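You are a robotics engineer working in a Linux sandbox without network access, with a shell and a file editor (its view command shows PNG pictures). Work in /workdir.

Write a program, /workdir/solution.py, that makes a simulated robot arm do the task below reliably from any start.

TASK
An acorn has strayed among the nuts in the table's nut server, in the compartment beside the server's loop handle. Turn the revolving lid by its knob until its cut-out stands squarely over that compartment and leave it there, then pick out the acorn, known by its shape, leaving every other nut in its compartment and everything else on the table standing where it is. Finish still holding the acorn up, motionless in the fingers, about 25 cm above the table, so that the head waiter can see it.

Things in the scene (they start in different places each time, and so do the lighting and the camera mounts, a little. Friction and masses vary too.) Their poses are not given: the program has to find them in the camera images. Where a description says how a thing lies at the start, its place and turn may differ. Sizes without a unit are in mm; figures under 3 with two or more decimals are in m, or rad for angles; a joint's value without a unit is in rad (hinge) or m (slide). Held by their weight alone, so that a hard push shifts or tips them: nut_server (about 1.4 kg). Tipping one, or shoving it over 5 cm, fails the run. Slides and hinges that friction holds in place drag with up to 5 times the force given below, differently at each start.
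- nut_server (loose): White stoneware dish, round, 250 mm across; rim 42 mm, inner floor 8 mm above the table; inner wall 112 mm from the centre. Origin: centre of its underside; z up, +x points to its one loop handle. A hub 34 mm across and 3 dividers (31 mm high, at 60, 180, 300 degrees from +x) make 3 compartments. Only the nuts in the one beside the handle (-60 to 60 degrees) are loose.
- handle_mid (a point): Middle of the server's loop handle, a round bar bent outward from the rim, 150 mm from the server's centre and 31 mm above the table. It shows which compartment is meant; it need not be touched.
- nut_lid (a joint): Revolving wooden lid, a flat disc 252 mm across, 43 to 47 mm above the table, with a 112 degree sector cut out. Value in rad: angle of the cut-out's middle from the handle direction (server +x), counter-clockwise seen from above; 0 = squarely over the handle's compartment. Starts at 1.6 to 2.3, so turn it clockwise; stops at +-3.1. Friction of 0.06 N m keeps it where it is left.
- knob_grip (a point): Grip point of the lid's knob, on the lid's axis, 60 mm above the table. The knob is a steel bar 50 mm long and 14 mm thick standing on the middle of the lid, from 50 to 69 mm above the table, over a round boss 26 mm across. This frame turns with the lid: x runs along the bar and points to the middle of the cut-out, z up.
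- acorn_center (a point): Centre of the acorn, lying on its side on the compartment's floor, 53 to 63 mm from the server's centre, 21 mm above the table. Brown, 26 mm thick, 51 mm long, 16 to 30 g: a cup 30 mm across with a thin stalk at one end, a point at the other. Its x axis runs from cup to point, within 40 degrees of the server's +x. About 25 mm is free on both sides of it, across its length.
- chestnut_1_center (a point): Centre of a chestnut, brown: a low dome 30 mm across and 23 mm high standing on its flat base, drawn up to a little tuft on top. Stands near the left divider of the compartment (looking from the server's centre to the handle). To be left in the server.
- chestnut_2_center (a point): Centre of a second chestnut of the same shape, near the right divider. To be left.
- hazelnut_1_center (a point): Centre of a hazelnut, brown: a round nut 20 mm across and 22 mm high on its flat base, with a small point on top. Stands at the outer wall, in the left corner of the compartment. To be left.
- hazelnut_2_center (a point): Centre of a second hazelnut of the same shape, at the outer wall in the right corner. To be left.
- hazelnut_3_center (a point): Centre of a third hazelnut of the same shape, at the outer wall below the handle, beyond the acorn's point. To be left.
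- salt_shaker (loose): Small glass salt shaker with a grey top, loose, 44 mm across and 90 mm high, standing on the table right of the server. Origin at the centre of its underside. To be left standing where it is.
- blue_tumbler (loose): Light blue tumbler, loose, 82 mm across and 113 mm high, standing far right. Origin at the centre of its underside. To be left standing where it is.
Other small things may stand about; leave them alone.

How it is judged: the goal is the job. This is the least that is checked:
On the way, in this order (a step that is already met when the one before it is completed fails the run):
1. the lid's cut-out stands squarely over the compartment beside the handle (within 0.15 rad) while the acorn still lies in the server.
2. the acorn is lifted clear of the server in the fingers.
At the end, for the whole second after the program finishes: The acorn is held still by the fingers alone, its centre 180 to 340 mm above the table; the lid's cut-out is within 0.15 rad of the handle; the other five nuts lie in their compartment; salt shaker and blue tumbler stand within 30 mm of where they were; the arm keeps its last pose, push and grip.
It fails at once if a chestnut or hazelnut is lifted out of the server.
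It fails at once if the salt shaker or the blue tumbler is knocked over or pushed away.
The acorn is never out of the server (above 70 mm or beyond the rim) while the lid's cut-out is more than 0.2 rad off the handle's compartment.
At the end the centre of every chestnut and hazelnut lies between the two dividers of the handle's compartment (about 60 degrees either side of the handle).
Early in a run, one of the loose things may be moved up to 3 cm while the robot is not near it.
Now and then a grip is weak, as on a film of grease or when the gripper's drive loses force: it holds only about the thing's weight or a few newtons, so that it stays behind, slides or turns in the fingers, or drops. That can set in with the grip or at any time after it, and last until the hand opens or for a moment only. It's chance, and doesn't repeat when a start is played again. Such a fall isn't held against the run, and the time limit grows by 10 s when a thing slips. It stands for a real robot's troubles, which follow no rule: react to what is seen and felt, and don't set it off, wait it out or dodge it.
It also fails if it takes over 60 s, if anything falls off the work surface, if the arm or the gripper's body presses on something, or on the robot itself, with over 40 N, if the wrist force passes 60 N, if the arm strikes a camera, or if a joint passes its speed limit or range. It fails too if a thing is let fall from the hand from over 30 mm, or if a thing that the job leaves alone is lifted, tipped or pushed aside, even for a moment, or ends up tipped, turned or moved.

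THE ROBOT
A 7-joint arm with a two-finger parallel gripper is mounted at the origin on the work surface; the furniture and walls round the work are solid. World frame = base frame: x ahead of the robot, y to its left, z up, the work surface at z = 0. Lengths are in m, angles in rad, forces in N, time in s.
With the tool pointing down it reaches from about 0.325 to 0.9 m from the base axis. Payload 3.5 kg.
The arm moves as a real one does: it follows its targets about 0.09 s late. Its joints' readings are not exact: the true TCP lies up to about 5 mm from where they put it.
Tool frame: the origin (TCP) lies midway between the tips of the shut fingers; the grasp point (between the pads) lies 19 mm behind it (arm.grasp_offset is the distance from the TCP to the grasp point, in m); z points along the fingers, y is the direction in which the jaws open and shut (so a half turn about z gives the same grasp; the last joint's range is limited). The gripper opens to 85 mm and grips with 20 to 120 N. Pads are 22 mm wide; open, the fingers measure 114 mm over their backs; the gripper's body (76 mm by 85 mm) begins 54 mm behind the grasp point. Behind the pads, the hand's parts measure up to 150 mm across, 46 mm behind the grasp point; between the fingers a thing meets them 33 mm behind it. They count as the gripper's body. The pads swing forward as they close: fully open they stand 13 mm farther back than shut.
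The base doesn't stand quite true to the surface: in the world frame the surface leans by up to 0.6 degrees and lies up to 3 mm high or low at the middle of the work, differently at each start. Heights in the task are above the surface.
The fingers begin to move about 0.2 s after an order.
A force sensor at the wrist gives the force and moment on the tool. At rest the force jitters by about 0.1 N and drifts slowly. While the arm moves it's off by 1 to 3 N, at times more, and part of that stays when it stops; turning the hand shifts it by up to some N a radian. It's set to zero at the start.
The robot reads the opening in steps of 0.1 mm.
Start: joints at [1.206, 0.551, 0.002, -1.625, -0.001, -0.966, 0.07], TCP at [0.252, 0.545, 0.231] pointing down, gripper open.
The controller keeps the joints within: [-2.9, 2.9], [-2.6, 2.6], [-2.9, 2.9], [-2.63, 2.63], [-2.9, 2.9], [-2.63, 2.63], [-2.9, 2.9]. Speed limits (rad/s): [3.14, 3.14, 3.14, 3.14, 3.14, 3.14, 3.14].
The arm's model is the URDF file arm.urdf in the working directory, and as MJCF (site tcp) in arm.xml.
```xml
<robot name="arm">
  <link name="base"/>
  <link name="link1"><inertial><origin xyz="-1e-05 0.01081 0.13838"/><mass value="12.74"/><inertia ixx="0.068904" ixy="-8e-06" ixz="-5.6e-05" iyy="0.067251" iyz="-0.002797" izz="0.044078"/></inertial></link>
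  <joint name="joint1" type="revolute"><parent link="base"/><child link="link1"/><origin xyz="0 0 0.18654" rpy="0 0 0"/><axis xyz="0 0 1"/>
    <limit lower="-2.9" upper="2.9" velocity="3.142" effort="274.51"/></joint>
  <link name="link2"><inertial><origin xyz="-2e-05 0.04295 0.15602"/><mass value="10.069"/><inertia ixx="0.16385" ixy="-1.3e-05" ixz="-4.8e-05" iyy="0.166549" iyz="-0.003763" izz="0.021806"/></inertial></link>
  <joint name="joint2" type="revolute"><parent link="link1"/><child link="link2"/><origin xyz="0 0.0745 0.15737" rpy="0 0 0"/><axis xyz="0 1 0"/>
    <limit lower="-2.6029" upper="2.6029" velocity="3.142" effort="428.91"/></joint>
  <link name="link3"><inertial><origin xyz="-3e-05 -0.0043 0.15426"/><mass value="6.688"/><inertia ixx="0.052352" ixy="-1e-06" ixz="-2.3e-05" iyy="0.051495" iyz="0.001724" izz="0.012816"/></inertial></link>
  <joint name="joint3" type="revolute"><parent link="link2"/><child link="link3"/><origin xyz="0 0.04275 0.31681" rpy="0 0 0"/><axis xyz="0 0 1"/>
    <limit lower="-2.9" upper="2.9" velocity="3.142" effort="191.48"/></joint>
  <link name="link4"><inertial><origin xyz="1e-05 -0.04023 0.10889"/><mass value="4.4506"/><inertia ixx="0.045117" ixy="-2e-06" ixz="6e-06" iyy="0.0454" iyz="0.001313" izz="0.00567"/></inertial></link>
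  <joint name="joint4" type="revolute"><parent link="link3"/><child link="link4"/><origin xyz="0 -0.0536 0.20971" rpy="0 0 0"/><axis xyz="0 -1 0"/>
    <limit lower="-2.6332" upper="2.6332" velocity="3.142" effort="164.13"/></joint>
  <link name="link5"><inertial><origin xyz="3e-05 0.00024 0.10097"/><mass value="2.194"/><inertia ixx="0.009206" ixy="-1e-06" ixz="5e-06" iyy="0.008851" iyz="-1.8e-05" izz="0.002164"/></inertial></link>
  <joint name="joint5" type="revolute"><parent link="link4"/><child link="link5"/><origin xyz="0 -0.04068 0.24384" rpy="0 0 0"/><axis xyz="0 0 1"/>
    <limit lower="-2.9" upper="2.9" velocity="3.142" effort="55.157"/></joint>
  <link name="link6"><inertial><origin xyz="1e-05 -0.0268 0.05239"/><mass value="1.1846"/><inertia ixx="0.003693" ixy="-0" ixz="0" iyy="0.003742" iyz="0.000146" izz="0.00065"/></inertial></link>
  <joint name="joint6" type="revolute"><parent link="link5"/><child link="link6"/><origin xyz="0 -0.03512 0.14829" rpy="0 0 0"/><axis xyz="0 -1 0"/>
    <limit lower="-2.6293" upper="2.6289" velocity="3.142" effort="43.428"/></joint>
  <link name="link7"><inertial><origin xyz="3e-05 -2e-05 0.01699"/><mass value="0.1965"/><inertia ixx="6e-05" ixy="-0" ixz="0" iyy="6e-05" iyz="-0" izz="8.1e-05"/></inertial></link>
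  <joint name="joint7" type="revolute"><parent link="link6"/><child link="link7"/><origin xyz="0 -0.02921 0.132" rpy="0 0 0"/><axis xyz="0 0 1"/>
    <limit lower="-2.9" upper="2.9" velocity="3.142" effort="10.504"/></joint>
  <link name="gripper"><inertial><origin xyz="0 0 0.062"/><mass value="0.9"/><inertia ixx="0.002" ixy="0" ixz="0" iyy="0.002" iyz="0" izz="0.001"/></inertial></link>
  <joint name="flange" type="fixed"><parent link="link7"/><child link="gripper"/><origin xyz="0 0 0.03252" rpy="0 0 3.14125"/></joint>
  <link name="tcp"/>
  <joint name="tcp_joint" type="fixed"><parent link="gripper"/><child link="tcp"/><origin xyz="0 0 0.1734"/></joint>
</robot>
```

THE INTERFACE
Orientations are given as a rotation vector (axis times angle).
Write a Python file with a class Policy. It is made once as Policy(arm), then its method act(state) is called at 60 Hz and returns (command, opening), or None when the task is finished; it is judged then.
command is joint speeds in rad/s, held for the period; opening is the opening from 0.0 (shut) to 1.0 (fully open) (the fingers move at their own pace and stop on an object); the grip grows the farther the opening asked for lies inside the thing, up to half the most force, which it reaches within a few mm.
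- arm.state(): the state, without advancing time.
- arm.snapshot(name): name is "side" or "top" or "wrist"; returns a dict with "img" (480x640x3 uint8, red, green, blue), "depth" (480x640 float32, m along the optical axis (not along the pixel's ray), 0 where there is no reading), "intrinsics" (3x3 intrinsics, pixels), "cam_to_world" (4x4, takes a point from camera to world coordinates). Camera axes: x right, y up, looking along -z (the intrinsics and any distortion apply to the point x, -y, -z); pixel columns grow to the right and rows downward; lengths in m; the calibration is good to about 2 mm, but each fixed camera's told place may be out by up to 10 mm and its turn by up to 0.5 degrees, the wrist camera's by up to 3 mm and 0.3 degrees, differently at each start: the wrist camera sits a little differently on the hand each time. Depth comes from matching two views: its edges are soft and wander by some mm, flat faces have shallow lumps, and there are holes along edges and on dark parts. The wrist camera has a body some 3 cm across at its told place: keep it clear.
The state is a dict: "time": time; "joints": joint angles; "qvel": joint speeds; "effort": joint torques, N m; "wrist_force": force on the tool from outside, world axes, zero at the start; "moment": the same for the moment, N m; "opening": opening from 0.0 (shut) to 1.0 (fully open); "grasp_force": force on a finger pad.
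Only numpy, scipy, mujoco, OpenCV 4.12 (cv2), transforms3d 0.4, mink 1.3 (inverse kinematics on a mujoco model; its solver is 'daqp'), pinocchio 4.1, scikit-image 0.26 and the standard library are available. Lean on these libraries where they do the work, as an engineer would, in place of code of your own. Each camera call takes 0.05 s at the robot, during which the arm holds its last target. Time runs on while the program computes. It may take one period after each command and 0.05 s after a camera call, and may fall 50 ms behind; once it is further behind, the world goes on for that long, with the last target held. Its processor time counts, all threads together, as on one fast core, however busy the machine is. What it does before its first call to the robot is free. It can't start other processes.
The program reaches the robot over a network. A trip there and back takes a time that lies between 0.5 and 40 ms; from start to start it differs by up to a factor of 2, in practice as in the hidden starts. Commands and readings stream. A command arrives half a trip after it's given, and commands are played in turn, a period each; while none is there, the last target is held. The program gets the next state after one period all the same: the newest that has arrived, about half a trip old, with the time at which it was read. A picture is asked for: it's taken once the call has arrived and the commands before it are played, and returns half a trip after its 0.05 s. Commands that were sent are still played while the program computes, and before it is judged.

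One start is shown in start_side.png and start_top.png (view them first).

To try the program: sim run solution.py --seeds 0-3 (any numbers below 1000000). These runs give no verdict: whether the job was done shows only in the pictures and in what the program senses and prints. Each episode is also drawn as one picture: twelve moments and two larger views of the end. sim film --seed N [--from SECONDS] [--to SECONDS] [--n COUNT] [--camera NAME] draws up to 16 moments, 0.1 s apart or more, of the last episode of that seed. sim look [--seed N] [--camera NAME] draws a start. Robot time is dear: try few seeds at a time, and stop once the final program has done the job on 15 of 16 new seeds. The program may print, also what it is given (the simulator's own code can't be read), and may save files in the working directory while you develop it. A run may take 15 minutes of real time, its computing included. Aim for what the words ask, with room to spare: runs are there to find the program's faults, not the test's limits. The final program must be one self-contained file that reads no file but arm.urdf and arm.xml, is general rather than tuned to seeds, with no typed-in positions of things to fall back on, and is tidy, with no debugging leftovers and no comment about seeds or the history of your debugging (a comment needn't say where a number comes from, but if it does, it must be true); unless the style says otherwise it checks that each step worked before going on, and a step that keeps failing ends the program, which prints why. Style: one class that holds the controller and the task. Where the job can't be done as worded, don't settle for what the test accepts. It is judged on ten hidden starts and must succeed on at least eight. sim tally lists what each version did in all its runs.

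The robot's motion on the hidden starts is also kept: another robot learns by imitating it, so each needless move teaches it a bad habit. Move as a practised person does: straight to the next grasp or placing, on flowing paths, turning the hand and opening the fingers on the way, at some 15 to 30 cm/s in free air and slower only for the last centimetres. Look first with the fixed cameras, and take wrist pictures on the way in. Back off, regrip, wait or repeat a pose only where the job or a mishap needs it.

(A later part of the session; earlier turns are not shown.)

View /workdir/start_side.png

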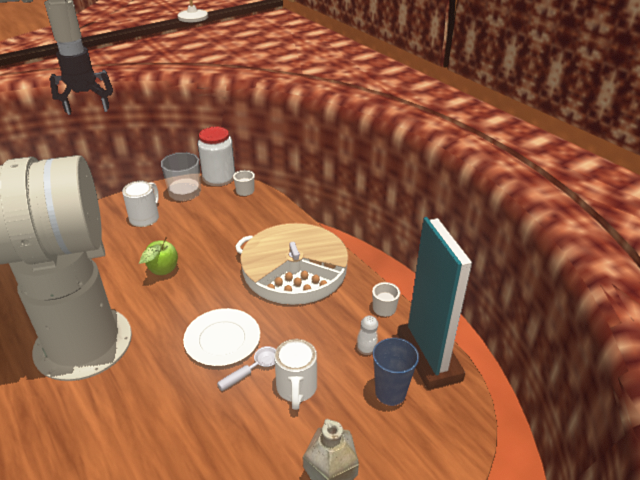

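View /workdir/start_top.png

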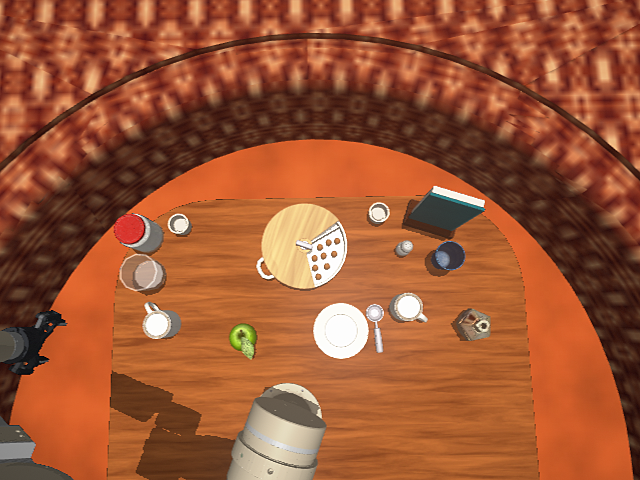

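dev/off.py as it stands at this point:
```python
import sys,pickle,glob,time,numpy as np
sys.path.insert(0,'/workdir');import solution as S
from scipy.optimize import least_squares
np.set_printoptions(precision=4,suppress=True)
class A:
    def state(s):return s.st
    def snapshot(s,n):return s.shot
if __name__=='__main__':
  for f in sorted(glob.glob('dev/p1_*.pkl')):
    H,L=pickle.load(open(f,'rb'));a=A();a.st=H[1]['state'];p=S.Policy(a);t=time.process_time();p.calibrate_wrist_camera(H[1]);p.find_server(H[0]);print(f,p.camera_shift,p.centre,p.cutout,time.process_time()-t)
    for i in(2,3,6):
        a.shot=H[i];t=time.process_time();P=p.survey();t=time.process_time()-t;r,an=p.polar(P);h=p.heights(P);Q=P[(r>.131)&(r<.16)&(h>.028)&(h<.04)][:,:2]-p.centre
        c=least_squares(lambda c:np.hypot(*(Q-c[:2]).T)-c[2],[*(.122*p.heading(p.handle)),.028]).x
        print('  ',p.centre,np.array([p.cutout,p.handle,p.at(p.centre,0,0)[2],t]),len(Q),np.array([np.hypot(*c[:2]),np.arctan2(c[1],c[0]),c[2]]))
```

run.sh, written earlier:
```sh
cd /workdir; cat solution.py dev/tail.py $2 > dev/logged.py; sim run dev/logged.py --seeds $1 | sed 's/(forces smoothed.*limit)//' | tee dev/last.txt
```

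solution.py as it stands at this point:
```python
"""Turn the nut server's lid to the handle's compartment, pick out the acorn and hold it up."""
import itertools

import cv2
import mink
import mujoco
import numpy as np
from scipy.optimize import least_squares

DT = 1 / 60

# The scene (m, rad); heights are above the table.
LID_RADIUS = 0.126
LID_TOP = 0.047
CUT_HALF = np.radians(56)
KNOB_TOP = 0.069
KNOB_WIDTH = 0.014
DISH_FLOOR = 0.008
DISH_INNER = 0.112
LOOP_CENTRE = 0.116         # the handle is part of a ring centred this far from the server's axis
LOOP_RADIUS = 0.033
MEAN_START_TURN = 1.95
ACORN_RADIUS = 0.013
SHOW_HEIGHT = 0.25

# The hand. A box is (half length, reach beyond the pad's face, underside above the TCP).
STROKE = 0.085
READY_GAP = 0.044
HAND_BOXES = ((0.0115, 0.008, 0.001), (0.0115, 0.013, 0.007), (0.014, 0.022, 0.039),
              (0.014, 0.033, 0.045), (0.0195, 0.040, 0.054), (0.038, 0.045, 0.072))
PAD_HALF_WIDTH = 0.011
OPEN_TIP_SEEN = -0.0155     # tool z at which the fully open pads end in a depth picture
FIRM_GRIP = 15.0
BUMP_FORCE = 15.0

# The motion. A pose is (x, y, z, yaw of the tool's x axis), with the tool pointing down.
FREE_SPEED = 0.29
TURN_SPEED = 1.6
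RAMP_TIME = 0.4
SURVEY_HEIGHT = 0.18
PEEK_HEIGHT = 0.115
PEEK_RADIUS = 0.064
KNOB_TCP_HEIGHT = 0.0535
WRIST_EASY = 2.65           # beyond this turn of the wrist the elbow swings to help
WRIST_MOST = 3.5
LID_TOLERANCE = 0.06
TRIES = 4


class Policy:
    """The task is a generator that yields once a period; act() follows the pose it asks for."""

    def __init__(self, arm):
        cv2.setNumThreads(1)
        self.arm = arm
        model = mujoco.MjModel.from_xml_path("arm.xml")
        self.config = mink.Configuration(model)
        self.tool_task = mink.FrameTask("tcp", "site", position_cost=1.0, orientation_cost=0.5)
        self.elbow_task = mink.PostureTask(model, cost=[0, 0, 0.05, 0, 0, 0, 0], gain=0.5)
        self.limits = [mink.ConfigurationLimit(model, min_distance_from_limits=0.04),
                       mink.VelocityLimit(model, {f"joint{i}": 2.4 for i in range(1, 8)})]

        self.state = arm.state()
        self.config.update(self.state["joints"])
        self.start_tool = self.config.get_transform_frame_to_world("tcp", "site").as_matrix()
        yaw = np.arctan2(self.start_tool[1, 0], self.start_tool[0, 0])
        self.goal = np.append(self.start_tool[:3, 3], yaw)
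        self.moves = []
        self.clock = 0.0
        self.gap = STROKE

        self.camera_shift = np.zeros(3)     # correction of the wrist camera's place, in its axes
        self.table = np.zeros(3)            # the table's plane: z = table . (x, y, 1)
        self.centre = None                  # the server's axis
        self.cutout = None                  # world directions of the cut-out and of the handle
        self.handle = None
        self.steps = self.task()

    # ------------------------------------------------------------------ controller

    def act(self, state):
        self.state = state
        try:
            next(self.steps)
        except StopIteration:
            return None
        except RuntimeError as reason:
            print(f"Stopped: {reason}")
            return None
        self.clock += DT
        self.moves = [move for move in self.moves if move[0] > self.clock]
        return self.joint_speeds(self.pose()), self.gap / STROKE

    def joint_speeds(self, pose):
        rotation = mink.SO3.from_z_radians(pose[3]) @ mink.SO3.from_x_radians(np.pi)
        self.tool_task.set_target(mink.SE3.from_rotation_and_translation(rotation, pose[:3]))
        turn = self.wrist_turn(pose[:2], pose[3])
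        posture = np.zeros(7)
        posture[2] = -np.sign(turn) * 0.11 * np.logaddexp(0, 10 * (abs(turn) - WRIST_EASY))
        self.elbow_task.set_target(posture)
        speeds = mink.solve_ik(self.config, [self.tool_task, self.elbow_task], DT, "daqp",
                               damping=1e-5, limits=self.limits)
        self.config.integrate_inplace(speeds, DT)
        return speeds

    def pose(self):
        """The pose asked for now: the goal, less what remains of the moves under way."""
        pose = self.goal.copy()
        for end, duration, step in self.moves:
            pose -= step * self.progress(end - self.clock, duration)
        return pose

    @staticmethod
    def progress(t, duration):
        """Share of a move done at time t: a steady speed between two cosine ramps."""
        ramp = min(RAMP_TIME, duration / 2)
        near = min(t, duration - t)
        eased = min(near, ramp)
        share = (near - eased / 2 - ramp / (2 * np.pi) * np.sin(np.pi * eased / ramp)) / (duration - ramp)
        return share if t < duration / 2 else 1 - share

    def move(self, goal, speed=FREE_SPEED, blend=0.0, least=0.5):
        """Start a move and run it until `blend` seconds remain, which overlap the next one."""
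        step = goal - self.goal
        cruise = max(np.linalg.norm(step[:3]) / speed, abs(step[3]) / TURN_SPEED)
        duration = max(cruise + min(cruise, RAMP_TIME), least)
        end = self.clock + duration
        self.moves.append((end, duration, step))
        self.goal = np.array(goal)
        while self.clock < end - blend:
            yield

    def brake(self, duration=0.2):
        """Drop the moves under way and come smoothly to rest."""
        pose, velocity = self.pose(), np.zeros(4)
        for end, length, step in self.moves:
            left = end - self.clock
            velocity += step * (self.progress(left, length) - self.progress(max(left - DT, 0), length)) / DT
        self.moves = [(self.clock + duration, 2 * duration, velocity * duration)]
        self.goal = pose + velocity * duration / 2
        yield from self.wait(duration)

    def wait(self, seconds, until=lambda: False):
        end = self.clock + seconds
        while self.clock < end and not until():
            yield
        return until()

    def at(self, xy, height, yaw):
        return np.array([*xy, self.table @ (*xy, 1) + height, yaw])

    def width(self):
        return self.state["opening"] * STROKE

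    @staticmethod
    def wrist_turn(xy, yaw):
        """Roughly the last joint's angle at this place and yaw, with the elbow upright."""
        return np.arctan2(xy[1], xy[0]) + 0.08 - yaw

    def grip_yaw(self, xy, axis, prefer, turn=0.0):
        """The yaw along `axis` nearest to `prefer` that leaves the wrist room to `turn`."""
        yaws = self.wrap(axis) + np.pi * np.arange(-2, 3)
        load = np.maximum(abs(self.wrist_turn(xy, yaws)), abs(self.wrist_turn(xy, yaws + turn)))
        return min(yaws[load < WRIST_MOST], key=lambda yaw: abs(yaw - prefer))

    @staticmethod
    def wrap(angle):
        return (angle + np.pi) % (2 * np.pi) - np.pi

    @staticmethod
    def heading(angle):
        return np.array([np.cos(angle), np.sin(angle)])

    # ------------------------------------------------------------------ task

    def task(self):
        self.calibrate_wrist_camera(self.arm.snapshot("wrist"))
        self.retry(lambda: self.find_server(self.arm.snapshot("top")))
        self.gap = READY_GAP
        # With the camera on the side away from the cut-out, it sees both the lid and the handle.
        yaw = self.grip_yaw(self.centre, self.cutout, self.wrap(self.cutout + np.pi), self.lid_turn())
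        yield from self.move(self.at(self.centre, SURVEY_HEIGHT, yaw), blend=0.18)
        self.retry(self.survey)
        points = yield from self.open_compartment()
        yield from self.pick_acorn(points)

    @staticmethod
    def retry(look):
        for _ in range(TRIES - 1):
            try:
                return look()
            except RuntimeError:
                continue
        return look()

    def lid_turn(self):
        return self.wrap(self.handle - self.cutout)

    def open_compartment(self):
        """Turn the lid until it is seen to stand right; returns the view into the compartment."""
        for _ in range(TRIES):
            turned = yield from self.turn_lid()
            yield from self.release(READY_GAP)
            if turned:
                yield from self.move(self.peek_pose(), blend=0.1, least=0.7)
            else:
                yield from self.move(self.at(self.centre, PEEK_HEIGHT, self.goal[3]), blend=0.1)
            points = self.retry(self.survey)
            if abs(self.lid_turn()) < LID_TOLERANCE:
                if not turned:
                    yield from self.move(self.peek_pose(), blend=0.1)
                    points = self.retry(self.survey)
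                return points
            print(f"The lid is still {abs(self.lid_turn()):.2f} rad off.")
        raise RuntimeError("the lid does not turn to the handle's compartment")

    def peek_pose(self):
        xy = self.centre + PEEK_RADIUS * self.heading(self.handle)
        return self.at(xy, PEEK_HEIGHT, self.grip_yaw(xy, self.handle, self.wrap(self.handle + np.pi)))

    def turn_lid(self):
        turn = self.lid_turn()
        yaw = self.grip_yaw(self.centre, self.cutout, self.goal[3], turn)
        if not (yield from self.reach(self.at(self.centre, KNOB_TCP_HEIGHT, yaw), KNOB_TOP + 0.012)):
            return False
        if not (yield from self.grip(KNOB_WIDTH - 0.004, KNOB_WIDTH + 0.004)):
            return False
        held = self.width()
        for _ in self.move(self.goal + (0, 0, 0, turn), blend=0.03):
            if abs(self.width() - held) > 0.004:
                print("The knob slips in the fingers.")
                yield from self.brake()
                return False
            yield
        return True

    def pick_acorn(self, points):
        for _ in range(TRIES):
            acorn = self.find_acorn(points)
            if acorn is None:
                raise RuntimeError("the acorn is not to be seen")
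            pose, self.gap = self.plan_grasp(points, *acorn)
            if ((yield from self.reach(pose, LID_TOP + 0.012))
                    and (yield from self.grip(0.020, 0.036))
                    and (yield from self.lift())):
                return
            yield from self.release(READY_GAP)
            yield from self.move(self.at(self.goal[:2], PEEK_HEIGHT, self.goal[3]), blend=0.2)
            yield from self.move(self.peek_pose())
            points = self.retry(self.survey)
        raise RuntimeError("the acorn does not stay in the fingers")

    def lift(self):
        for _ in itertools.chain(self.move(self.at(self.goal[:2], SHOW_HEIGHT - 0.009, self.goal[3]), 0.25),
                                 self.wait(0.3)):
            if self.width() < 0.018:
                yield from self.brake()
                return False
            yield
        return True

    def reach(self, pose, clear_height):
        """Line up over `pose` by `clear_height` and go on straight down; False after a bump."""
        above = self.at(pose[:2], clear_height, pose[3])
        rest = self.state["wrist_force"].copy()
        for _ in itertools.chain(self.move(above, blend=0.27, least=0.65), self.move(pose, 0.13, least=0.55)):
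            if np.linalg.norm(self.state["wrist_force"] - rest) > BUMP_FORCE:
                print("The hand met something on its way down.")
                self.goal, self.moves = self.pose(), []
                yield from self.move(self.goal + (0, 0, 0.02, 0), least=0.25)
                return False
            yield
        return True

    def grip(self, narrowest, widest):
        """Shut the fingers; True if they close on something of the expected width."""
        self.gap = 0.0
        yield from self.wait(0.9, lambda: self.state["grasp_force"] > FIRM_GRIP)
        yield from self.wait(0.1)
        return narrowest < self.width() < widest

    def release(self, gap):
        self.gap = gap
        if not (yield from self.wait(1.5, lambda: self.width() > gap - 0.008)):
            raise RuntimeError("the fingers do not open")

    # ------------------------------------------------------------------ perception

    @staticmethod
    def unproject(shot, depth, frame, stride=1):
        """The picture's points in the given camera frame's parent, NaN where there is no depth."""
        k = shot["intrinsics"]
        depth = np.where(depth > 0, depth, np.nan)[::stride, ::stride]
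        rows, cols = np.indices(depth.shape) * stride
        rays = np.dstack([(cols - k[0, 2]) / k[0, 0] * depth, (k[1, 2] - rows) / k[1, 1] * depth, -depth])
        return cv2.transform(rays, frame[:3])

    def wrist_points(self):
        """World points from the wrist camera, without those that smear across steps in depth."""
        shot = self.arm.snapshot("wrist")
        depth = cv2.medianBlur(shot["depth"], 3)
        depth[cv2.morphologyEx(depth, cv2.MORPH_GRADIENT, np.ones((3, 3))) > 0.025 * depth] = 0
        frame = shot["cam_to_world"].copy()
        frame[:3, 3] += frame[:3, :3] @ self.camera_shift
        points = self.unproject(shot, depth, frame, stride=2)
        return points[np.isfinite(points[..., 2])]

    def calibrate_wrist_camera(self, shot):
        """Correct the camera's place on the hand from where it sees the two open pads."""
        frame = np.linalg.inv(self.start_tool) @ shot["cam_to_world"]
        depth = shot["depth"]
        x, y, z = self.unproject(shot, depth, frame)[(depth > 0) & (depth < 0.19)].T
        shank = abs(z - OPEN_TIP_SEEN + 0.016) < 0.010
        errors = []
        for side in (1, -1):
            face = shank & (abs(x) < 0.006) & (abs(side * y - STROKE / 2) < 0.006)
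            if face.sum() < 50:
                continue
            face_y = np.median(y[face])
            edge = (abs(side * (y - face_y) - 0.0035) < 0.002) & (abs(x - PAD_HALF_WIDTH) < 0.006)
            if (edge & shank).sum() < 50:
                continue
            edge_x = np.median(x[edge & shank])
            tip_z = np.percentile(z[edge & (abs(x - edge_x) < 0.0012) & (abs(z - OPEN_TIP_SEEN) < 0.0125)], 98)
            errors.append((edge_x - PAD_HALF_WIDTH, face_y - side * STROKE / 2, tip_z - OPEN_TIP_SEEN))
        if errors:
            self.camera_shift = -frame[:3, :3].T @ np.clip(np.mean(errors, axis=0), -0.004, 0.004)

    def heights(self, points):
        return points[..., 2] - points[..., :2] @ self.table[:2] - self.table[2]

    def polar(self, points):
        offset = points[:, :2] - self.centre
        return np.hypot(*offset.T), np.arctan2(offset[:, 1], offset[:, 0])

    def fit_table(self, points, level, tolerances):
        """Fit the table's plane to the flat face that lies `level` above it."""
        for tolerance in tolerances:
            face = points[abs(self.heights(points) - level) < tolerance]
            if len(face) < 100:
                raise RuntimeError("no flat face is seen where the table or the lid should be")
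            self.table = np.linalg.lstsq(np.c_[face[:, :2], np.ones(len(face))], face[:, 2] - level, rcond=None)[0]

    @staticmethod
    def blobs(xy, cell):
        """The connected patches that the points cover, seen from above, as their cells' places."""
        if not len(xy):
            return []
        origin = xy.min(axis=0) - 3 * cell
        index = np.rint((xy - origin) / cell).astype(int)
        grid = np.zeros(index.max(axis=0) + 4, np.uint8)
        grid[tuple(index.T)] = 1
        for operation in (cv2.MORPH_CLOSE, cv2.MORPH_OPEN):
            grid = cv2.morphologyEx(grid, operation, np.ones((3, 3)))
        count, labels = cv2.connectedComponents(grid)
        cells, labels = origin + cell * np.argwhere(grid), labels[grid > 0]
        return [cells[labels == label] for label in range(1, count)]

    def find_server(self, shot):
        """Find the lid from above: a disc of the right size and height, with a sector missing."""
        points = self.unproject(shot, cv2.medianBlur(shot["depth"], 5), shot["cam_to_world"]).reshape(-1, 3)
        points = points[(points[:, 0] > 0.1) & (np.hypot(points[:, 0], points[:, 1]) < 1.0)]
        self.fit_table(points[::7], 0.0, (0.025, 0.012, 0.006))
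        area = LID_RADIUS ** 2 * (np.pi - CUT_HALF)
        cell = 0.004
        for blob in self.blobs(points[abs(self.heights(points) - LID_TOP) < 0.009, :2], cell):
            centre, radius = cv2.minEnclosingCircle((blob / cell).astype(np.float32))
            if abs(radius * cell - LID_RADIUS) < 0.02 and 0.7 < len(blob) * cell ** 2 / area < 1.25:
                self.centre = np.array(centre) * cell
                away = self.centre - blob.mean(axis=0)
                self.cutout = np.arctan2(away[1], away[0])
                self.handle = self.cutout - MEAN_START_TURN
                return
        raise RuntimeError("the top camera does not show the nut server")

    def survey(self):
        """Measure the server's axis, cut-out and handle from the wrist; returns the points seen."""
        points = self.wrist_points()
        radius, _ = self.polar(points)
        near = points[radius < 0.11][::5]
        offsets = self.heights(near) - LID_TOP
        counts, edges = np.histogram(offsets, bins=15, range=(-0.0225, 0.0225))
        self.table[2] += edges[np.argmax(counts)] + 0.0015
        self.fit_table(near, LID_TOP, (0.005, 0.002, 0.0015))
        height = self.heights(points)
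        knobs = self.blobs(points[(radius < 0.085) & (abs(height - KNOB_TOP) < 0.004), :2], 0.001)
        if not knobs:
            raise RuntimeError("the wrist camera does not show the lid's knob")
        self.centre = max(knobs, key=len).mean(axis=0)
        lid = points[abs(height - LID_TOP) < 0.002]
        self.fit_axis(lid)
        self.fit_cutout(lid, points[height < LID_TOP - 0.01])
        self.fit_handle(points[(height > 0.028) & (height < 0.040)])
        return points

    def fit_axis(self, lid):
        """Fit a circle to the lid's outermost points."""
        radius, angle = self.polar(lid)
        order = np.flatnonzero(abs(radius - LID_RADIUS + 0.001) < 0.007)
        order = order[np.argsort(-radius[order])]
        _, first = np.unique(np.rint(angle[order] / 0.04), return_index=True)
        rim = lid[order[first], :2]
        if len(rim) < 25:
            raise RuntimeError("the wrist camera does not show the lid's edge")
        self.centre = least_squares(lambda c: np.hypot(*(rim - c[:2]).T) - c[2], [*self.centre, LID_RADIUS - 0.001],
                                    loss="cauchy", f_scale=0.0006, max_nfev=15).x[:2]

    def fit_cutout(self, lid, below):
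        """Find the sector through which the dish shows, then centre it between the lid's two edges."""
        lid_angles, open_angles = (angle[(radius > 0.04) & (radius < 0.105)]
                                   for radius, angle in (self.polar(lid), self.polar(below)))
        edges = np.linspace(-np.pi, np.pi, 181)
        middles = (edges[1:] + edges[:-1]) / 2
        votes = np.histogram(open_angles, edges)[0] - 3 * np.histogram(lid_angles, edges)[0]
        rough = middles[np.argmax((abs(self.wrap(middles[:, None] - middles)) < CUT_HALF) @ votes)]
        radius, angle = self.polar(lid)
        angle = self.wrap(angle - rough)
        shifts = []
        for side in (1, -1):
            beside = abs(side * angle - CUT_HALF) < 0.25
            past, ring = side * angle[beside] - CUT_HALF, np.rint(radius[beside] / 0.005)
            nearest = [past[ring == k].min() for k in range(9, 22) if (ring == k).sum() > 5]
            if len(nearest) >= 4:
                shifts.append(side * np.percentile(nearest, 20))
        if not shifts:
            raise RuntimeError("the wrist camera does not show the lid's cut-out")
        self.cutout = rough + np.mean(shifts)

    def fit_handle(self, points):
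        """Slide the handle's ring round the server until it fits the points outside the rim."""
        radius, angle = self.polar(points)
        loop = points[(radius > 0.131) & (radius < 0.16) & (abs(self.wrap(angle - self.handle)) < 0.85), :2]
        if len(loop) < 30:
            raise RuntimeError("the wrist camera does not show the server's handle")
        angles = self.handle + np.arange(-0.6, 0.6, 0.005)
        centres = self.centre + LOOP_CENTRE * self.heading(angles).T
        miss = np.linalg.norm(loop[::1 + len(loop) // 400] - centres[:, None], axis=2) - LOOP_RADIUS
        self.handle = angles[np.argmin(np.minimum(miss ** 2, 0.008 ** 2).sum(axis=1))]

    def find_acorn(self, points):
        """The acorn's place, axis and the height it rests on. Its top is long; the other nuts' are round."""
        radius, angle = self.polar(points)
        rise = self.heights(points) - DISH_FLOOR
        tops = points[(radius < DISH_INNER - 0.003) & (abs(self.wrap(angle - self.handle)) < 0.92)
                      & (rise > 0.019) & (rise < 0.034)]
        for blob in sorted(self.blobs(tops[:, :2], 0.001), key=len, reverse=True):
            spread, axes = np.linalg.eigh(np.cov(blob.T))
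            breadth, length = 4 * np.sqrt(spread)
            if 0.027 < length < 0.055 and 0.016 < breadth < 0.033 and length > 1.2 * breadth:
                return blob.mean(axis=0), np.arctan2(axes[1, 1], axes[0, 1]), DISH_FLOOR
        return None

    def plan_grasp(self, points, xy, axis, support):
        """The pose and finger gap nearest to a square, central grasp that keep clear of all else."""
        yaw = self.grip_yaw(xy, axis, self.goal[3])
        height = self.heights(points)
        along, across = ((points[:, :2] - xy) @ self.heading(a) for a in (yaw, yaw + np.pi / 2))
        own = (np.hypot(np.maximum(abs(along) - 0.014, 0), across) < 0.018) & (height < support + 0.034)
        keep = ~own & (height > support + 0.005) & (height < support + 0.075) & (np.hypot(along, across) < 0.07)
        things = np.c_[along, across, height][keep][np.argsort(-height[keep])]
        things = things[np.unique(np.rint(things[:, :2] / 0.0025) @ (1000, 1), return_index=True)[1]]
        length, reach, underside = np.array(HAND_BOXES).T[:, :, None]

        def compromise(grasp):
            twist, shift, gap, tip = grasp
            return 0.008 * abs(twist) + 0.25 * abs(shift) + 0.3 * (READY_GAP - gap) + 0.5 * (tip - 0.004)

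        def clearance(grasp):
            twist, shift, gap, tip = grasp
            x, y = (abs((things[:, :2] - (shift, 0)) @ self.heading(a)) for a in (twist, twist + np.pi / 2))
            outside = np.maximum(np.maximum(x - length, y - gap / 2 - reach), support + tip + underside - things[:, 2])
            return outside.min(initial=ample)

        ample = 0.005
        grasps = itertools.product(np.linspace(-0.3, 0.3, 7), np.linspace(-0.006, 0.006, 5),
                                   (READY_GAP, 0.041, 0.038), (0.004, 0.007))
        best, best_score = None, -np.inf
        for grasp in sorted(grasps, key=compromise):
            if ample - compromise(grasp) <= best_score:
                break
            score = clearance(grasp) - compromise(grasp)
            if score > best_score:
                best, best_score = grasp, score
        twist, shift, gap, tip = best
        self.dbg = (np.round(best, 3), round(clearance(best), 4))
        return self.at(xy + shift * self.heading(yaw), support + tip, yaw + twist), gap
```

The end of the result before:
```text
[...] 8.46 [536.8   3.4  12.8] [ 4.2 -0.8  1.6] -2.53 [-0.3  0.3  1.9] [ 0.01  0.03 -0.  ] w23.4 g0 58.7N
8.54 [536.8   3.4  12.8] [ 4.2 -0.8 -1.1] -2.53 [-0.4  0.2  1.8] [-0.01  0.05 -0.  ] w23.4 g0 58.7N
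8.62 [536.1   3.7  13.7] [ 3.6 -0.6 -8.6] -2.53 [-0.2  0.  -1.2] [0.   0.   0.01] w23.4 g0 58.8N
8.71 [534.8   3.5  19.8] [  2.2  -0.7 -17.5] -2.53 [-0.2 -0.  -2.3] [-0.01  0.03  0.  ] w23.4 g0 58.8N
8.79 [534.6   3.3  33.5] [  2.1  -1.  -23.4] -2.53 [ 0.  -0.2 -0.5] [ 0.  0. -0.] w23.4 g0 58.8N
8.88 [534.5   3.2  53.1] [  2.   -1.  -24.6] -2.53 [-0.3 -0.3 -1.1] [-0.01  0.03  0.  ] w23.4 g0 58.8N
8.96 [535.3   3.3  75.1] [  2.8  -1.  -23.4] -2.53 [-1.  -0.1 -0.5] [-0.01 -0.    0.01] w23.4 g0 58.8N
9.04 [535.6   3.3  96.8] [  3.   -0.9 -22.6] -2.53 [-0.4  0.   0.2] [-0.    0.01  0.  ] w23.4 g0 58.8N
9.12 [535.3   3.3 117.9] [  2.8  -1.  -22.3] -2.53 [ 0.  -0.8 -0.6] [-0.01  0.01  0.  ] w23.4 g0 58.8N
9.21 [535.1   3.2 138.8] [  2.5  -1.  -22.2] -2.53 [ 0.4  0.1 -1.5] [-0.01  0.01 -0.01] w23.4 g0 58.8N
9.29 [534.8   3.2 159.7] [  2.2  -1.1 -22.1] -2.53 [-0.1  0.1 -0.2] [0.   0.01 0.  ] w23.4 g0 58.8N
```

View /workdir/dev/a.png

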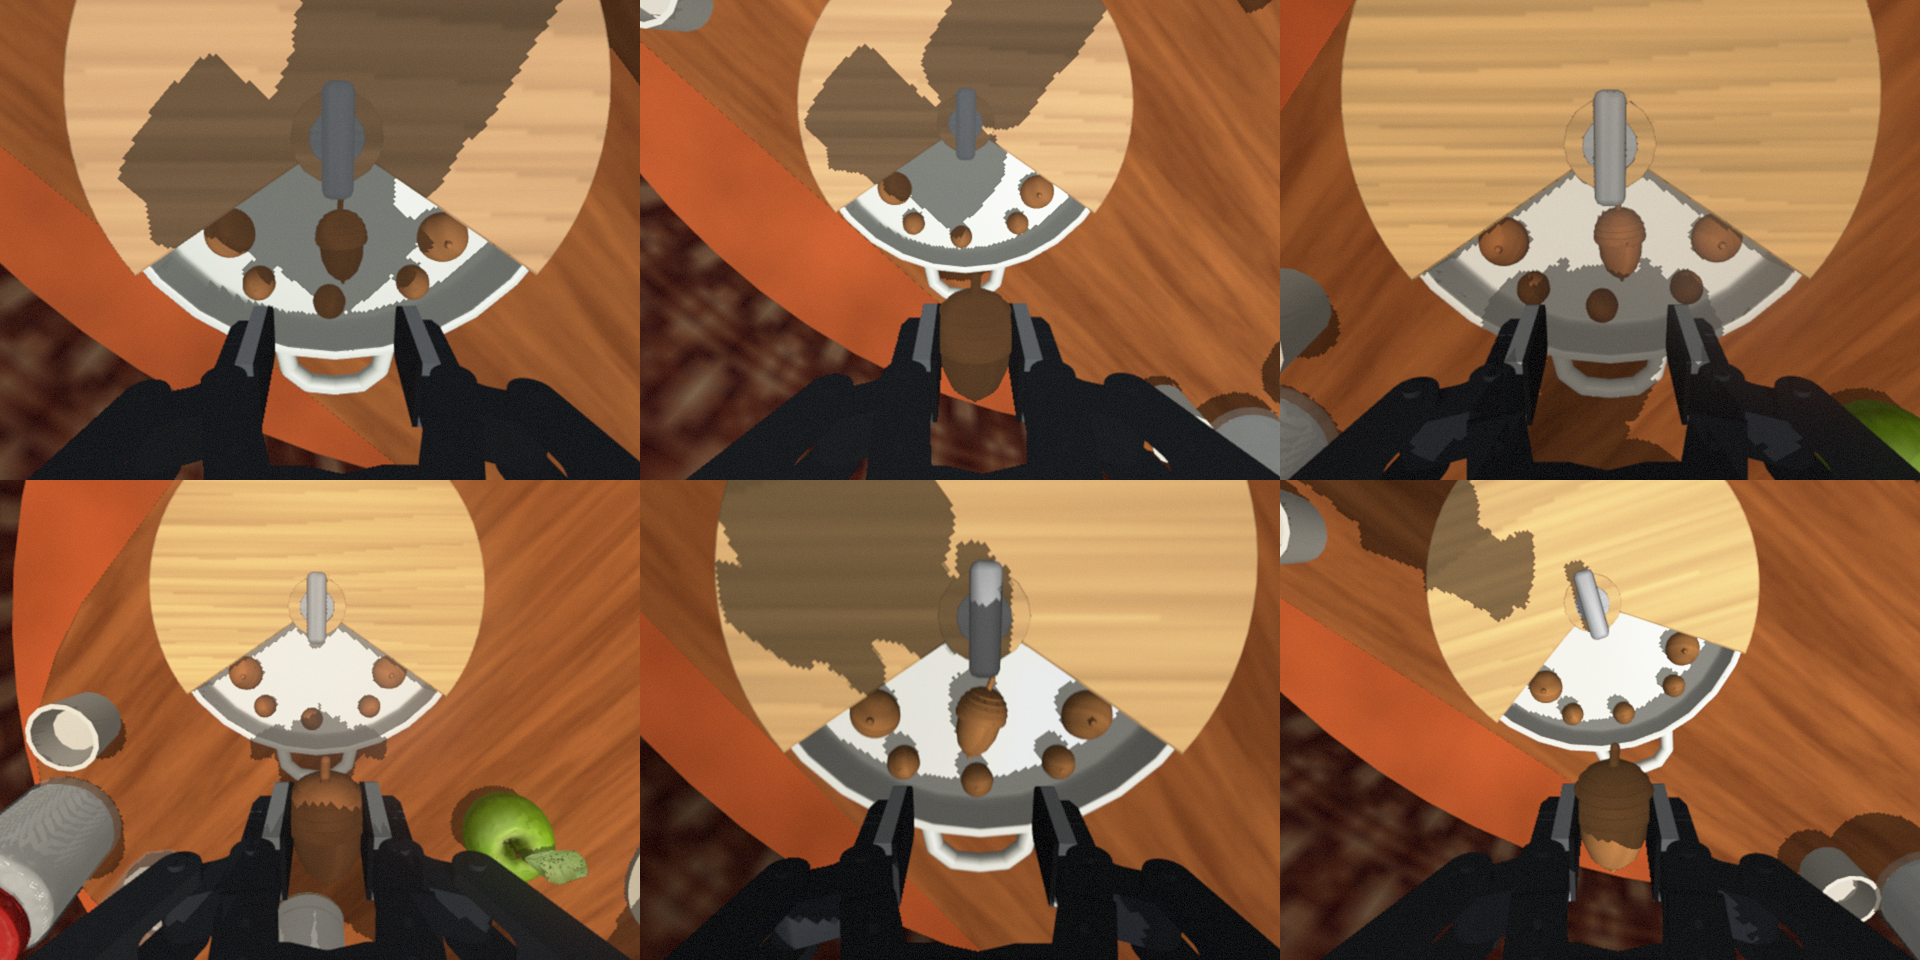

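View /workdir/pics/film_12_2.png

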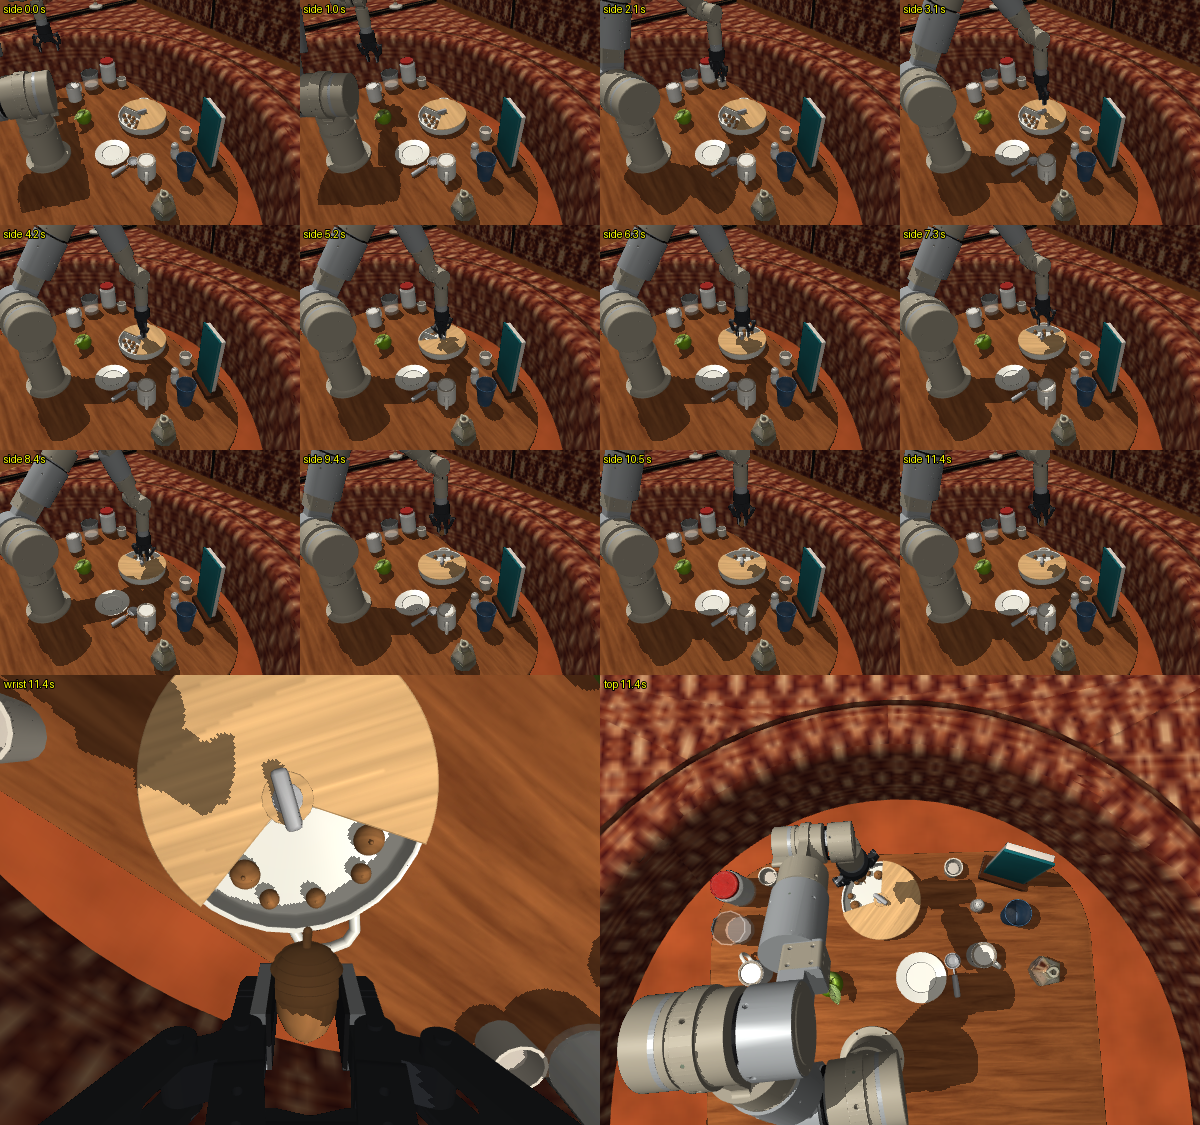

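```bash
cd /workdir; cat > dev/off2.py <<'E'
from off import *
for i in sys.argv[1:] or [f[6:-4] for f in glob.glob('dev/r_*.pkl')]:
    H,L,st=pickle.load(open('dev/r_%s.pkl'%i,'rb'));a=A();a.st=st;p=S.Policy(a);p.calibrate_wrist_camera(H[0]);p.find_server(H[1]);W=[h for h in H if h['name']=='wrist']
    a.shot=W[1];p.survey();a.shot=W[2];P=p.survey();r,an=p.polar(P);h=p.heights(P);o=[]
    for b in sorted(p.blobs(P[(r<.109)&(abs(p.wrap(an-p.handle))<.92)&(h>.027)&(h<.042),:2],.001),key=len,reverse=True):
        o.append((len(b),*(4000*np.sqrt(np.linalg.eigvalsh(np.cov(b.T)))).round().astype(int).tolist()))
    X=np.linalg.inv(p.start_tool)@H[0]['cam_to_world'];X[:3,3]+=X[:3,:3]@p.camera_shift
    F=p.unproject(W[-1],W[-1]['depth'],X).reshape(-1,3);F=F[(abs(F[:,1])<.007)&(abs(F[:,0])<.035)&(F[:,2]>-.045)&(F[:,2]<.03)]
    print(i,o,len(F),F.mean(0))
E
python3 dev/off2.py
```

```text
11004 [(680, 23, 38), (88, 10, 11), (86, 10, 11), (79, 9, 11), (73, 9, 11), (65, 9, 9)] 4534 [ 0.0083 -0.0001 -0.0164]
34968 [(694, 24, 38), (83, 10, 11), (79, 10, 11), (79, 9, 11), (77, 9, 11), (57, 8, 10)] 4533 [ 0.0036  0.     -0.0174]
29090 [(680, 24, 37), (90, 11, 11), (86, 10, 11), (83, 10, 11), (83, 9, 12), (76, 9, 11)] 4610 [ 0.0052 -0.0001 -0.0173]
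```

```bash
cd /workdir; cat > dev/ed.py <<'E'
s=open('solution.py').read()
def rep(a,b):
    global s
    assert s.count(a)==1,a
    s=s.replace(a,b)
def between(a,b,new):
    global s
    i=s.index(a);j=s.index(b,i) if b else len(s)
    s=s[:i]+new+s[j:]
E
cat dev/ed.py - > dev/e1.py <<'E'
rep("import itertools\n","import itertools\nfrom collections import deque\n")
rep("ACORN_RADIUS = 0.013\n","ACORN_WIDTHS = (0.018, 0.036)\n")
rep("FIRM_GRIP = 15.0\n","FINGER_LEAD = 0.12          # the fingers are ordered this long before the arm's move ends\nFIRM_GRIP = 15.0\n")
rep("(0.038, 0.045, 0.072))","(0.038, 0.045, 0.072),\n              (0.1, 0.025, 0.12))")
rep("PEEK_HEIGHT = 0.115\n","SEARCH_HEIGHT = 0.30\nPEEK_HEIGHT = 0.115\n")
rep("""        self.gap = STROKE

""","""        self.gap = STROKE
        self.model, self.measured = model, mujoco.MjData(model)
        self.recent = deque([self.goal[:3].copy()] * 13, maxlen=13)
        self.trim = np.zeros(3)
        self.free_force = None              # the unloaded wrist force, while the knob is held

""")
rep("""        return self.joint_speeds(self.pose()), self.gap / STROKE
""","""        pose = self.pose()
        self.update_trim(pose[:3])
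        return self.joint_speeds(pose + np.append(self.trim, 0)), self.gap / STROKE

    def update_trim(self, place):
        \"\"\"In free air, work off the arm's standing error; on the knob, give way to side loads.\"\"\"
        self.recent.append(place)
        if self.free_force is None:
            stillness = 1 / (1 + (np.ptp(self.recent, axis=0) / 0.005) ** 2)
            rate = 3.5 * stillness * (self.recent[len(self.recent) // 2] - self.tcp())
        else:
            load = self.state["wrist_force"] - self.free_force
            rate = 0.001 * (load - np.clip(load, -2.0, 2.0))
        self.trim = np.clip(self.trim + rate * DT, -0.012, 0.012)

    def tcp(self):
        self.measured.qpos[:] = self.state["joints"]
        mujoco.mj_kinematics(self.model, self.measured)
        return self.measured.site("tcp").xpos.copy()
""")
between("    def turn_lid(self):","    # ------------------------------------------------------------------ perception",'''    def turn_lid(self):
        """Take the knob and turn it by the measured angle; False if the grip fails on the way."""
        turn = self.lid_turn()
        yaw = self.grip_yaw(self.centre, self.cutout, self.goal[3], turn)
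        if not (yield from self.reach(self.at(self.centre, KNOB_TCP_HEIGHT, yaw), KNOB_TOP + 0.012)):
            return False
        self.free_force = self.state["wrist_force"].copy()
        if not (yield from self.grip(KNOB_WIDTH - 0.005, KNOB_WIDTH + 0.004)):
            return False
        held = self.width()
        for _ in self.move(self.goal + (0, 0, 0, turn), blend=FINGER_LEAD / 2):
            if abs(self.width() - held) > 0.004 or np.linalg.norm(self.tcp() - self.goal[:3]) > 0.010:
                print("The knob slips or binds in the fingers.")
                yield from self.brake()
                return False
            yield
        return True

    def pick_acorn(self, points):
        acorn = self.find_acorn(points)
        for _ in range(TRIES):
            if acorn is None:
                points, acorn = yield from self.search_acorn()
            pose, gap = self.plan_grasp(points, *acorn)
            self.gap = gap
            if self.heights(self.goal[:3]) > SURVEY_HEIGHT:
                yield from self.move(self.at(pose[:2], SURVEY_HEIGHT, pose[3]), blend=RAMP_TIME)
            if ((yield from self.reach(pose, self.heights(pose[:3]) + LID_TOP))
                    and (yield from self.grip(*ACORN_WIDTHS))):
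                if (yield from self.lift()):
                    print("The lid stands over the handle's compartment and the acorn is held up.")
                    return
                yield from self.put_back(pose)
            yield from self.release(gap)
            acorn = None
        raise RuntimeError("the acorn does not stay in the fingers")

    def lift(self):
        """Raise the acorn straight up; True if it is then felt and seen to sit still in the fingers."""
        held, weak_time = self.width(), 0.0
        show = self.at(self.goal[:2], SHOW_HEIGHT - 0.009, self.goal[3])
        for _ in self.move(show, 0.25):
            weak_time = weak_time + DT if self.state["grasp_force"] < FIRM_GRIP else 0.0
            if weak_time > 0.1 or self.width() < held - 0.004:
                print("The acorn slips.")
                yield from self.brake()
                return False
            yield
        before = self.acorn_in_hand()
        yield from self.wait(0.2)
        after = self.acorn_in_hand()
        yield
        if (before is None or after is None or np.linalg.norm(after - before) > 0.001
                or self.state["grasp_force"] < FIRM_GRIP or self.width() < ACORN_WIDTHS[0]):
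            print("The acorn does not sit firmly in the fingers.")
            return False
        return True

    def put_back(self, pose):
        """Lower a badly held acorn to where it lay, unless it has already left the fingers."""
        if self.width() < ACORN_WIDTHS[0]:
            return
        rest = self.state["wrist_force"][2]
        above = np.minimum(self.goal, pose + (0, 0, 0.04, 0))
        for _ in itertools.chain(self.move(above, blend=0.27), self.move(pose + (0, 0, 0.003, 0), 0.08)):
            if self.width() < ACORN_WIDTHS[0] or self.state["wrist_force"][2] - rest > 6.0:
                yield from self.brake(0.1)
                return
            yield

    def search_acorn(self):
        """Look into the compartment, then from higher up all round it, until the acorn is seen at rest."""
        if self.heights(self.goal[:3]) < KNOB_TOP + 0.02:
            yield from self.move(self.at(self.goal[:2], PEEK_HEIGHT, self.goal[3]), blend=0.25)
        self.gap = READY_GAP
        yield from self.move(self.peek_pose())
        self.retry(self.survey)
        if abs(self.lid_turn()) > 1.5 * LID_TOLERANCE:
            yield from self.open_compartment()
        high = self.at(self.goal[:2], SEARCH_HEIGHT, self.goal[3])
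        across = high + (0, 0, 0, np.copysign(np.pi / 2, self.wrist_turn(high[:2], high[3])))
        for view in (None, high, across):
            if view is not None:
                self.gap = STROKE
                yield from self.move(view)
            last = self.find_acorn(self.wrist_points(), anywhere=True)
            for _ in range(15):
                yield from self.wait(0.2)
                points = self.wrist_points()
                acorn = self.find_acorn(points, anywhere=True)
                if acorn is None and last is None:
                    break
                if acorn and last and np.linalg.norm(acorn[0] - last[0]) < 0.001:
                    return points, acorn
                last = acorn
        raise RuntimeError("the acorn is not seen at rest in or near the server")

    def reach(self, pose, clear_height):
        """Line up over `pose` by `clear_height` and go on straight down; False after a bump."""
        above = self.at(pose[:2], clear_height, pose[3])
        rest = self.state["wrist_force"].copy()
        for _ in itertools.chain(self.move(above, blend=0.3, least=0.65),
                                 self.move(pose, 0.12, blend=FINGER_LEAD, least=0.6)):
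            if np.linalg.norm(self.state["wrist_force"] - rest) > BUMP_FORCE:
                print("The hand met something on its way down.")
                self.goal, self.moves = self.pose(), []
                yield from self.move(self.goal + (0, 0, 0.025, 0), least=0.2)
                return False
            yield
        return True

    def grip(self, narrowest, widest):
        """Shut the fingers; True if they close firmly on something of the expected width."""
        self.gap = 0.0
        firm = yield from self.wait(0.9, lambda: self.state["grasp_force"] > FIRM_GRIP)
        yield from self.wait(0.06)
        if firm and narrowest < self.width() < widest:
            return True
        print(f"Poor grip: {1000 * self.width():.0f} mm wide at {self.state['grasp_force']:.0f} N.")
        return False

    def release(self, gap):
        self.gap = gap
        if not (yield from self.wait(1.5, lambda: self.width() > min(gap - 0.003, 0.032))):
            raise RuntimeError("the fingers do not open")
        self.free_force = None

''')
rep("""        self.table = np.zeros(3)  ""","""        self.camera_in_tool = None
        self.table = np.zeros(3)  """)
rep("""-0.004, 0.004)

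""",'''-0.004, 0.004)
        frame[:3, 3] += frame[:3, :3] @ self.camera_shift
        self.camera_in_tool = frame

    def acorn_in_hand(self):
        """The middle of what the wrist camera sees between the pads, in tool axes, or None."""
        shot = self.arm.snapshot("wrist")
        points = self.unproject(shot, cv2.medianBlur(shot["depth"], 5), self.camera_in_tool, stride=2)
        points = points[np.all(abs(points - (0, 0, -0.01)) < (0.04, 0.007, 0.035), axis=2)]
        return points.mean(axis=0) if len(points) > 200 else None

''')
between("    def find_acorn(","    def plan_grasp",'''    def find_acorn(self, points, anywhere=False):
        """The acorn's place, axis and the height it rests on, or None.

        Cut 19 mm above what they lie on, the other nuts leave small rounds and the acorn a long oval.
        """
        radius, angle = self.polar(points)
        height = self.heights(points)
        sector = abs(self.wrap(angle - self.cutout)) < CUT_HALF - 0.05
        places = [(DISH_FLOOR, sector & (radius > 0.02) & (radius < DISH_INNER - 0.003))]
        if anywhere:
            loop = np.hypot(*(points[:, :2] - self.centre - LOOP_CENTRE * self.heading(self.handle)).T)
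            places += [(LID_TOP, (radius > 0.028) & (radius < LID_RADIUS + 0.02)),
                       (0.0, (radius > LID_RADIUS + 0.003) & (radius < 0.35) & (loop > LOOP_RADIUS + 0.007))]
        for support, region in places:
            tops = points[region & (height > support + 0.019) & (height < support + 0.034)]
            for blob in self.blobs(tops[:, :2], 0.0015):
                spread, axes = np.linalg.eigh(np.cov(blob.T))
                breadth, length = 4 * np.sqrt(spread)
                if not (0.028 < length < 0.048 and 0.016 < breadth < 0.030 and length > 1.2 * breadth):
                    continue
                middle = blob.mean(axis=0)
                crown = height[np.hypot(*(points[:, :2] - middle).T) < 0.005] - support
                if (abs(crown - 0.029) < 0.005).sum() > 5:
                    return middle, np.arctan2(axes[1, 1], axes[0, 1]), support
        return None

''')
between("        keep = ~own","        things = np.c_","""        ceiling = self.heights(self.goal[:3]) - 0.015      # anything higher is the hand itself
        near = np.hypot(along, across) < np.where(height > support + 0.07, 0.11, 0.07)
        keep = near & ~own & (height > support + 0.004) & (height < ceiling)
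""")
rep("np.linspace(-0.3, 0.3, 7), np.linspace(-0.006, 0.006, 5),\n                                   (READY_GAP, 0.041, 0.038), (0.004, 0.007))","np.linspace(-0.5, 0.5, 9), np.linspace(-0.008, 0.008, 5),\n                                   (READY_GAP, 0.040, 0.036), (0.004, 0.008))")
rep("""            return outside.min(initial=ample)
""","""            beside_acorn = gap / 2 - 0.014 - 0.008 * abs(twist) - abs(shift * twist)
            return outside.min(initial=min(ample, beside_acorn))
""")
open('solution.py','w').write(s)
E
python3 dev/e1.py; bash dev/run.sh 2-9
```

```text
seed 2: ran (11.12 s)
  peaks : {'wrist_N': 9.67, 'joint_speed': 0.51}
  printed:
    t2.52 survey [ 0.4952 -0.043 ] cut 2.918 handle 0.890 err 2.028 z -0.0011
     t3.99 grip 0.0125 60.3N True
    t6.58 survey [ 0.4931 -0.0432] cut 0.892 handle 0.890 err 0.002 z -0.0016
     acorn r 0.0607 ang -0.01 axis -0.29 sup 0.008 (array([0.   , 0.   , 0.044, 0.004]), np.float64(0.005))
     t8.07 grip 0.0236 59.0N True
    The lid stands over the handle's compartment and the acorn is held up.
     end 0.0236 58.8N q7 2.60 q3 -0.07 id 11004
seed 3: ran (10.66 s)
  peaks : {'wrist_N': 12.89, 'joint_speed': 0.51}
  printed:
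    t2.31 survey [0.4863 0.0302] cut -2.911 handle 1.700 err 1.671 z -0.0033
     t3.74 grip 0.0125 60.8N True
    t6.11 survey [0.4858 0.03  ] cut 1.706 handle 1.700 err 0.005 z -0.0035
     acorn r 0.0561 ang 0.04 axis 0.34 sup 0.008 (array([-0.125,  0.   ,  0.044,  0.004]), np.float64(0.0047))
     t7.61 grip 0.0236 58.9N True
    The lid stands over the handle's compartment and the acorn is held up.
     end 0.0236 58.8N q7 1.49 q3 -0.00 id 14466
seed 4: ran (17.37 s, 0.07 s of it while the program computed)
  peaks : {'wrist_N': 8.33, 'joint_speed': 0.51}
  printed:
    t2.42 survey [5.229e-01 5.000e-04] cut 2.905 handle 0.879 err 2.025 z 0.0011
     t3.83 grip 0.0124 61.5N True
    t6.41 survey [0.5218 0.    ] cut 0.881 handle 0.879 err 0.002 z 0.0007
     acorn r 0.0557 ang 0.10 axis 0.44 sup 0.008 (array([0.   , 0.   , 0.044, 0.004]), np.float64(0.0034))
     t7.91 grip 0.0236 59.1N True
    The acorn does not sit firmly in the fingers.
    t12.47 survey [ 0.5217 -0.    ] cut 0.882 handle 0.879 err 0.002 z 0.0007
     acorn r 0.0550 ang 0.08 axis 0.47 sup 0.008 (array([0.   , 0.   , 0.044, 0.004]), np.float64(0.0033))
     t14.27 grip 0.0236 58.8N True
    The lid stands over the handle's compartment and the acorn is held up.
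     end 0.0236 58.8N q7 1.95 q3 -0.00 id 34674
seed 5: ran (10.57 s)
  peaks : {'wrist_N': 6.16, 'joint_speed': 0.51}
  printed:
    t2.26 survey [0.5175 0.0596] cut 2.853 handle 1.208 err 1.645 z -0.0007
     t3.66 grip 0.0124 61.1N True
    t6.01 survey [0.516  0.0597] cut 1.207 handle 1.208 err -0.000 z -0.0011
     acorn r 0.0576 ang 0.02 axis -0.53 sup 0.008 (array([0.   , 0.   , 0.044, 0.004]), np.float64(0.004))
     t7.53 grip 0.0235 58.9N True
    The lid stands over the handle's compartment and the acorn is held up.
     end 0.0235 58.8N q7 2.67 q3 -0.15 id 2625
seed 6: ran (11.19 s)
  peaks : {'wrist_N': 9.36, 'joint_speed': 0.51}
  printed:
    t2.46 survey [ 0.4865 -0.0228] cut -2.630 handle 1.363 err 2.290 z 0.0022
     t3.89 grip 0.0124 61.5N True
    t6.64 survey [ 0.4865 -0.0228] cut 1.367 handle 1.363 err 0.004 z 0.0019
     acorn r 0.0580 ang 0.07 axis 0.24 sup 0.008 (array([0.   , 0.   , 0.044, 0.004]), np.float64(0.0044))
     t8.14 grip 0.0236 58.9N True
    The lid stands over the handle's compartment and the acorn is held up.
     end 0.0236 58.8N q7 1.70 q3 -0.00 id 18317
seed 7: ran (10.57 s)
  peaks : {'wrist_N': 7.43, 'joint_speed': 0.51}
  printed:
    t2.17 survey [0.5096 0.0779] cut 2.930 handle 1.117 err 1.813 z 0.0023
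     t3.61 grip 0.0124 60.5N True
    t6.06 survey [0.5092 0.078 ] cut 1.123 handle 1.122 err 0.002 z 0.0016
     acorn r 0.0619 ang -0.12 axis 0.34 sup 0.008 (array([0.   , 0.   , 0.04 , 0.004]), np.float64(0.0048))
     t7.53 grip 0.0236 58.8N True
    The lid stands over the handle's compartment and the acorn is held up.
     end 0.0236 58.8N q7 1.99 q3 -0.00 id 17618
seed 8: ran (10.66 s)
  peaks : {'wrist_N': 13.03, 'joint_speed': 0.51}
  printed:
    t1.98 survey [0.4846 0.1337] cut -2.038 handle 2.037 err 2.208 z -0.0010
     t3.41 grip 0.0124 61.8N True
    t6.11 survey [0.4839 0.1338] cut 2.042 handle 2.042 err -0.001 z -0.0015
     acorn r 0.0575 ang 0.02 axis -0.47 sup 0.008 (array([0.   , 0.   , 0.044, 0.004]), np.float64(0.0042))
     t7.62 grip 0.0235 58.8N True
    The lid stands over the handle's compartment and the acorn is held up.
     end 0.0235 58.8N q7 2.04 q3 -0.00 id 5969
seed 9: ran (11.24 s)
  peaks : {'wrist_N': 12.61, 'joint_speed': 0.51}
  printed:
    t2.56 survey [ 0.5196 -0.0437] cut -2.155 handle 2.023 err 2.105 z -0.0015
     t4.01 grip 0.0124 62.4N True
    t6.64 survey [ 0.5198 -0.0452] cut 2.027 handle 2.028 err -0.000 z -0.0012
     acorn r 0.0627 ang 0.09 axis -0.57 sup 0.008 (array([0.   , 0.   , 0.044, 0.004]), np.float64(0.005))
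     t8.19 grip 0.0235 58.8N True
    The lid stands over the handle's compartment and the acorn is held up.
     end 0.0235 58.8N q7 1.79 q3 -0.00 id 11837
seed 2 drawn, picture: /workdir/pics/film_20_2.png
seed 3 drawn, picture: /workdir/pics/film_20_3.png
seed 4 drawn, picture: /workdir/pics/film_20_4.png
seed 5 drawn, picture: /workdir/pics/film_20_5.png
seed 6 drawn, picture: /workdir/pics/film_20_6.png
seed 7 drawn, picture: /workdir/pics/film_20_7.png
seed 8 drawn, picture: /workdir/pics/film_20_8.png
seed 9 drawn, picture: /workdir/pics/film_20_9.png
8 run
```

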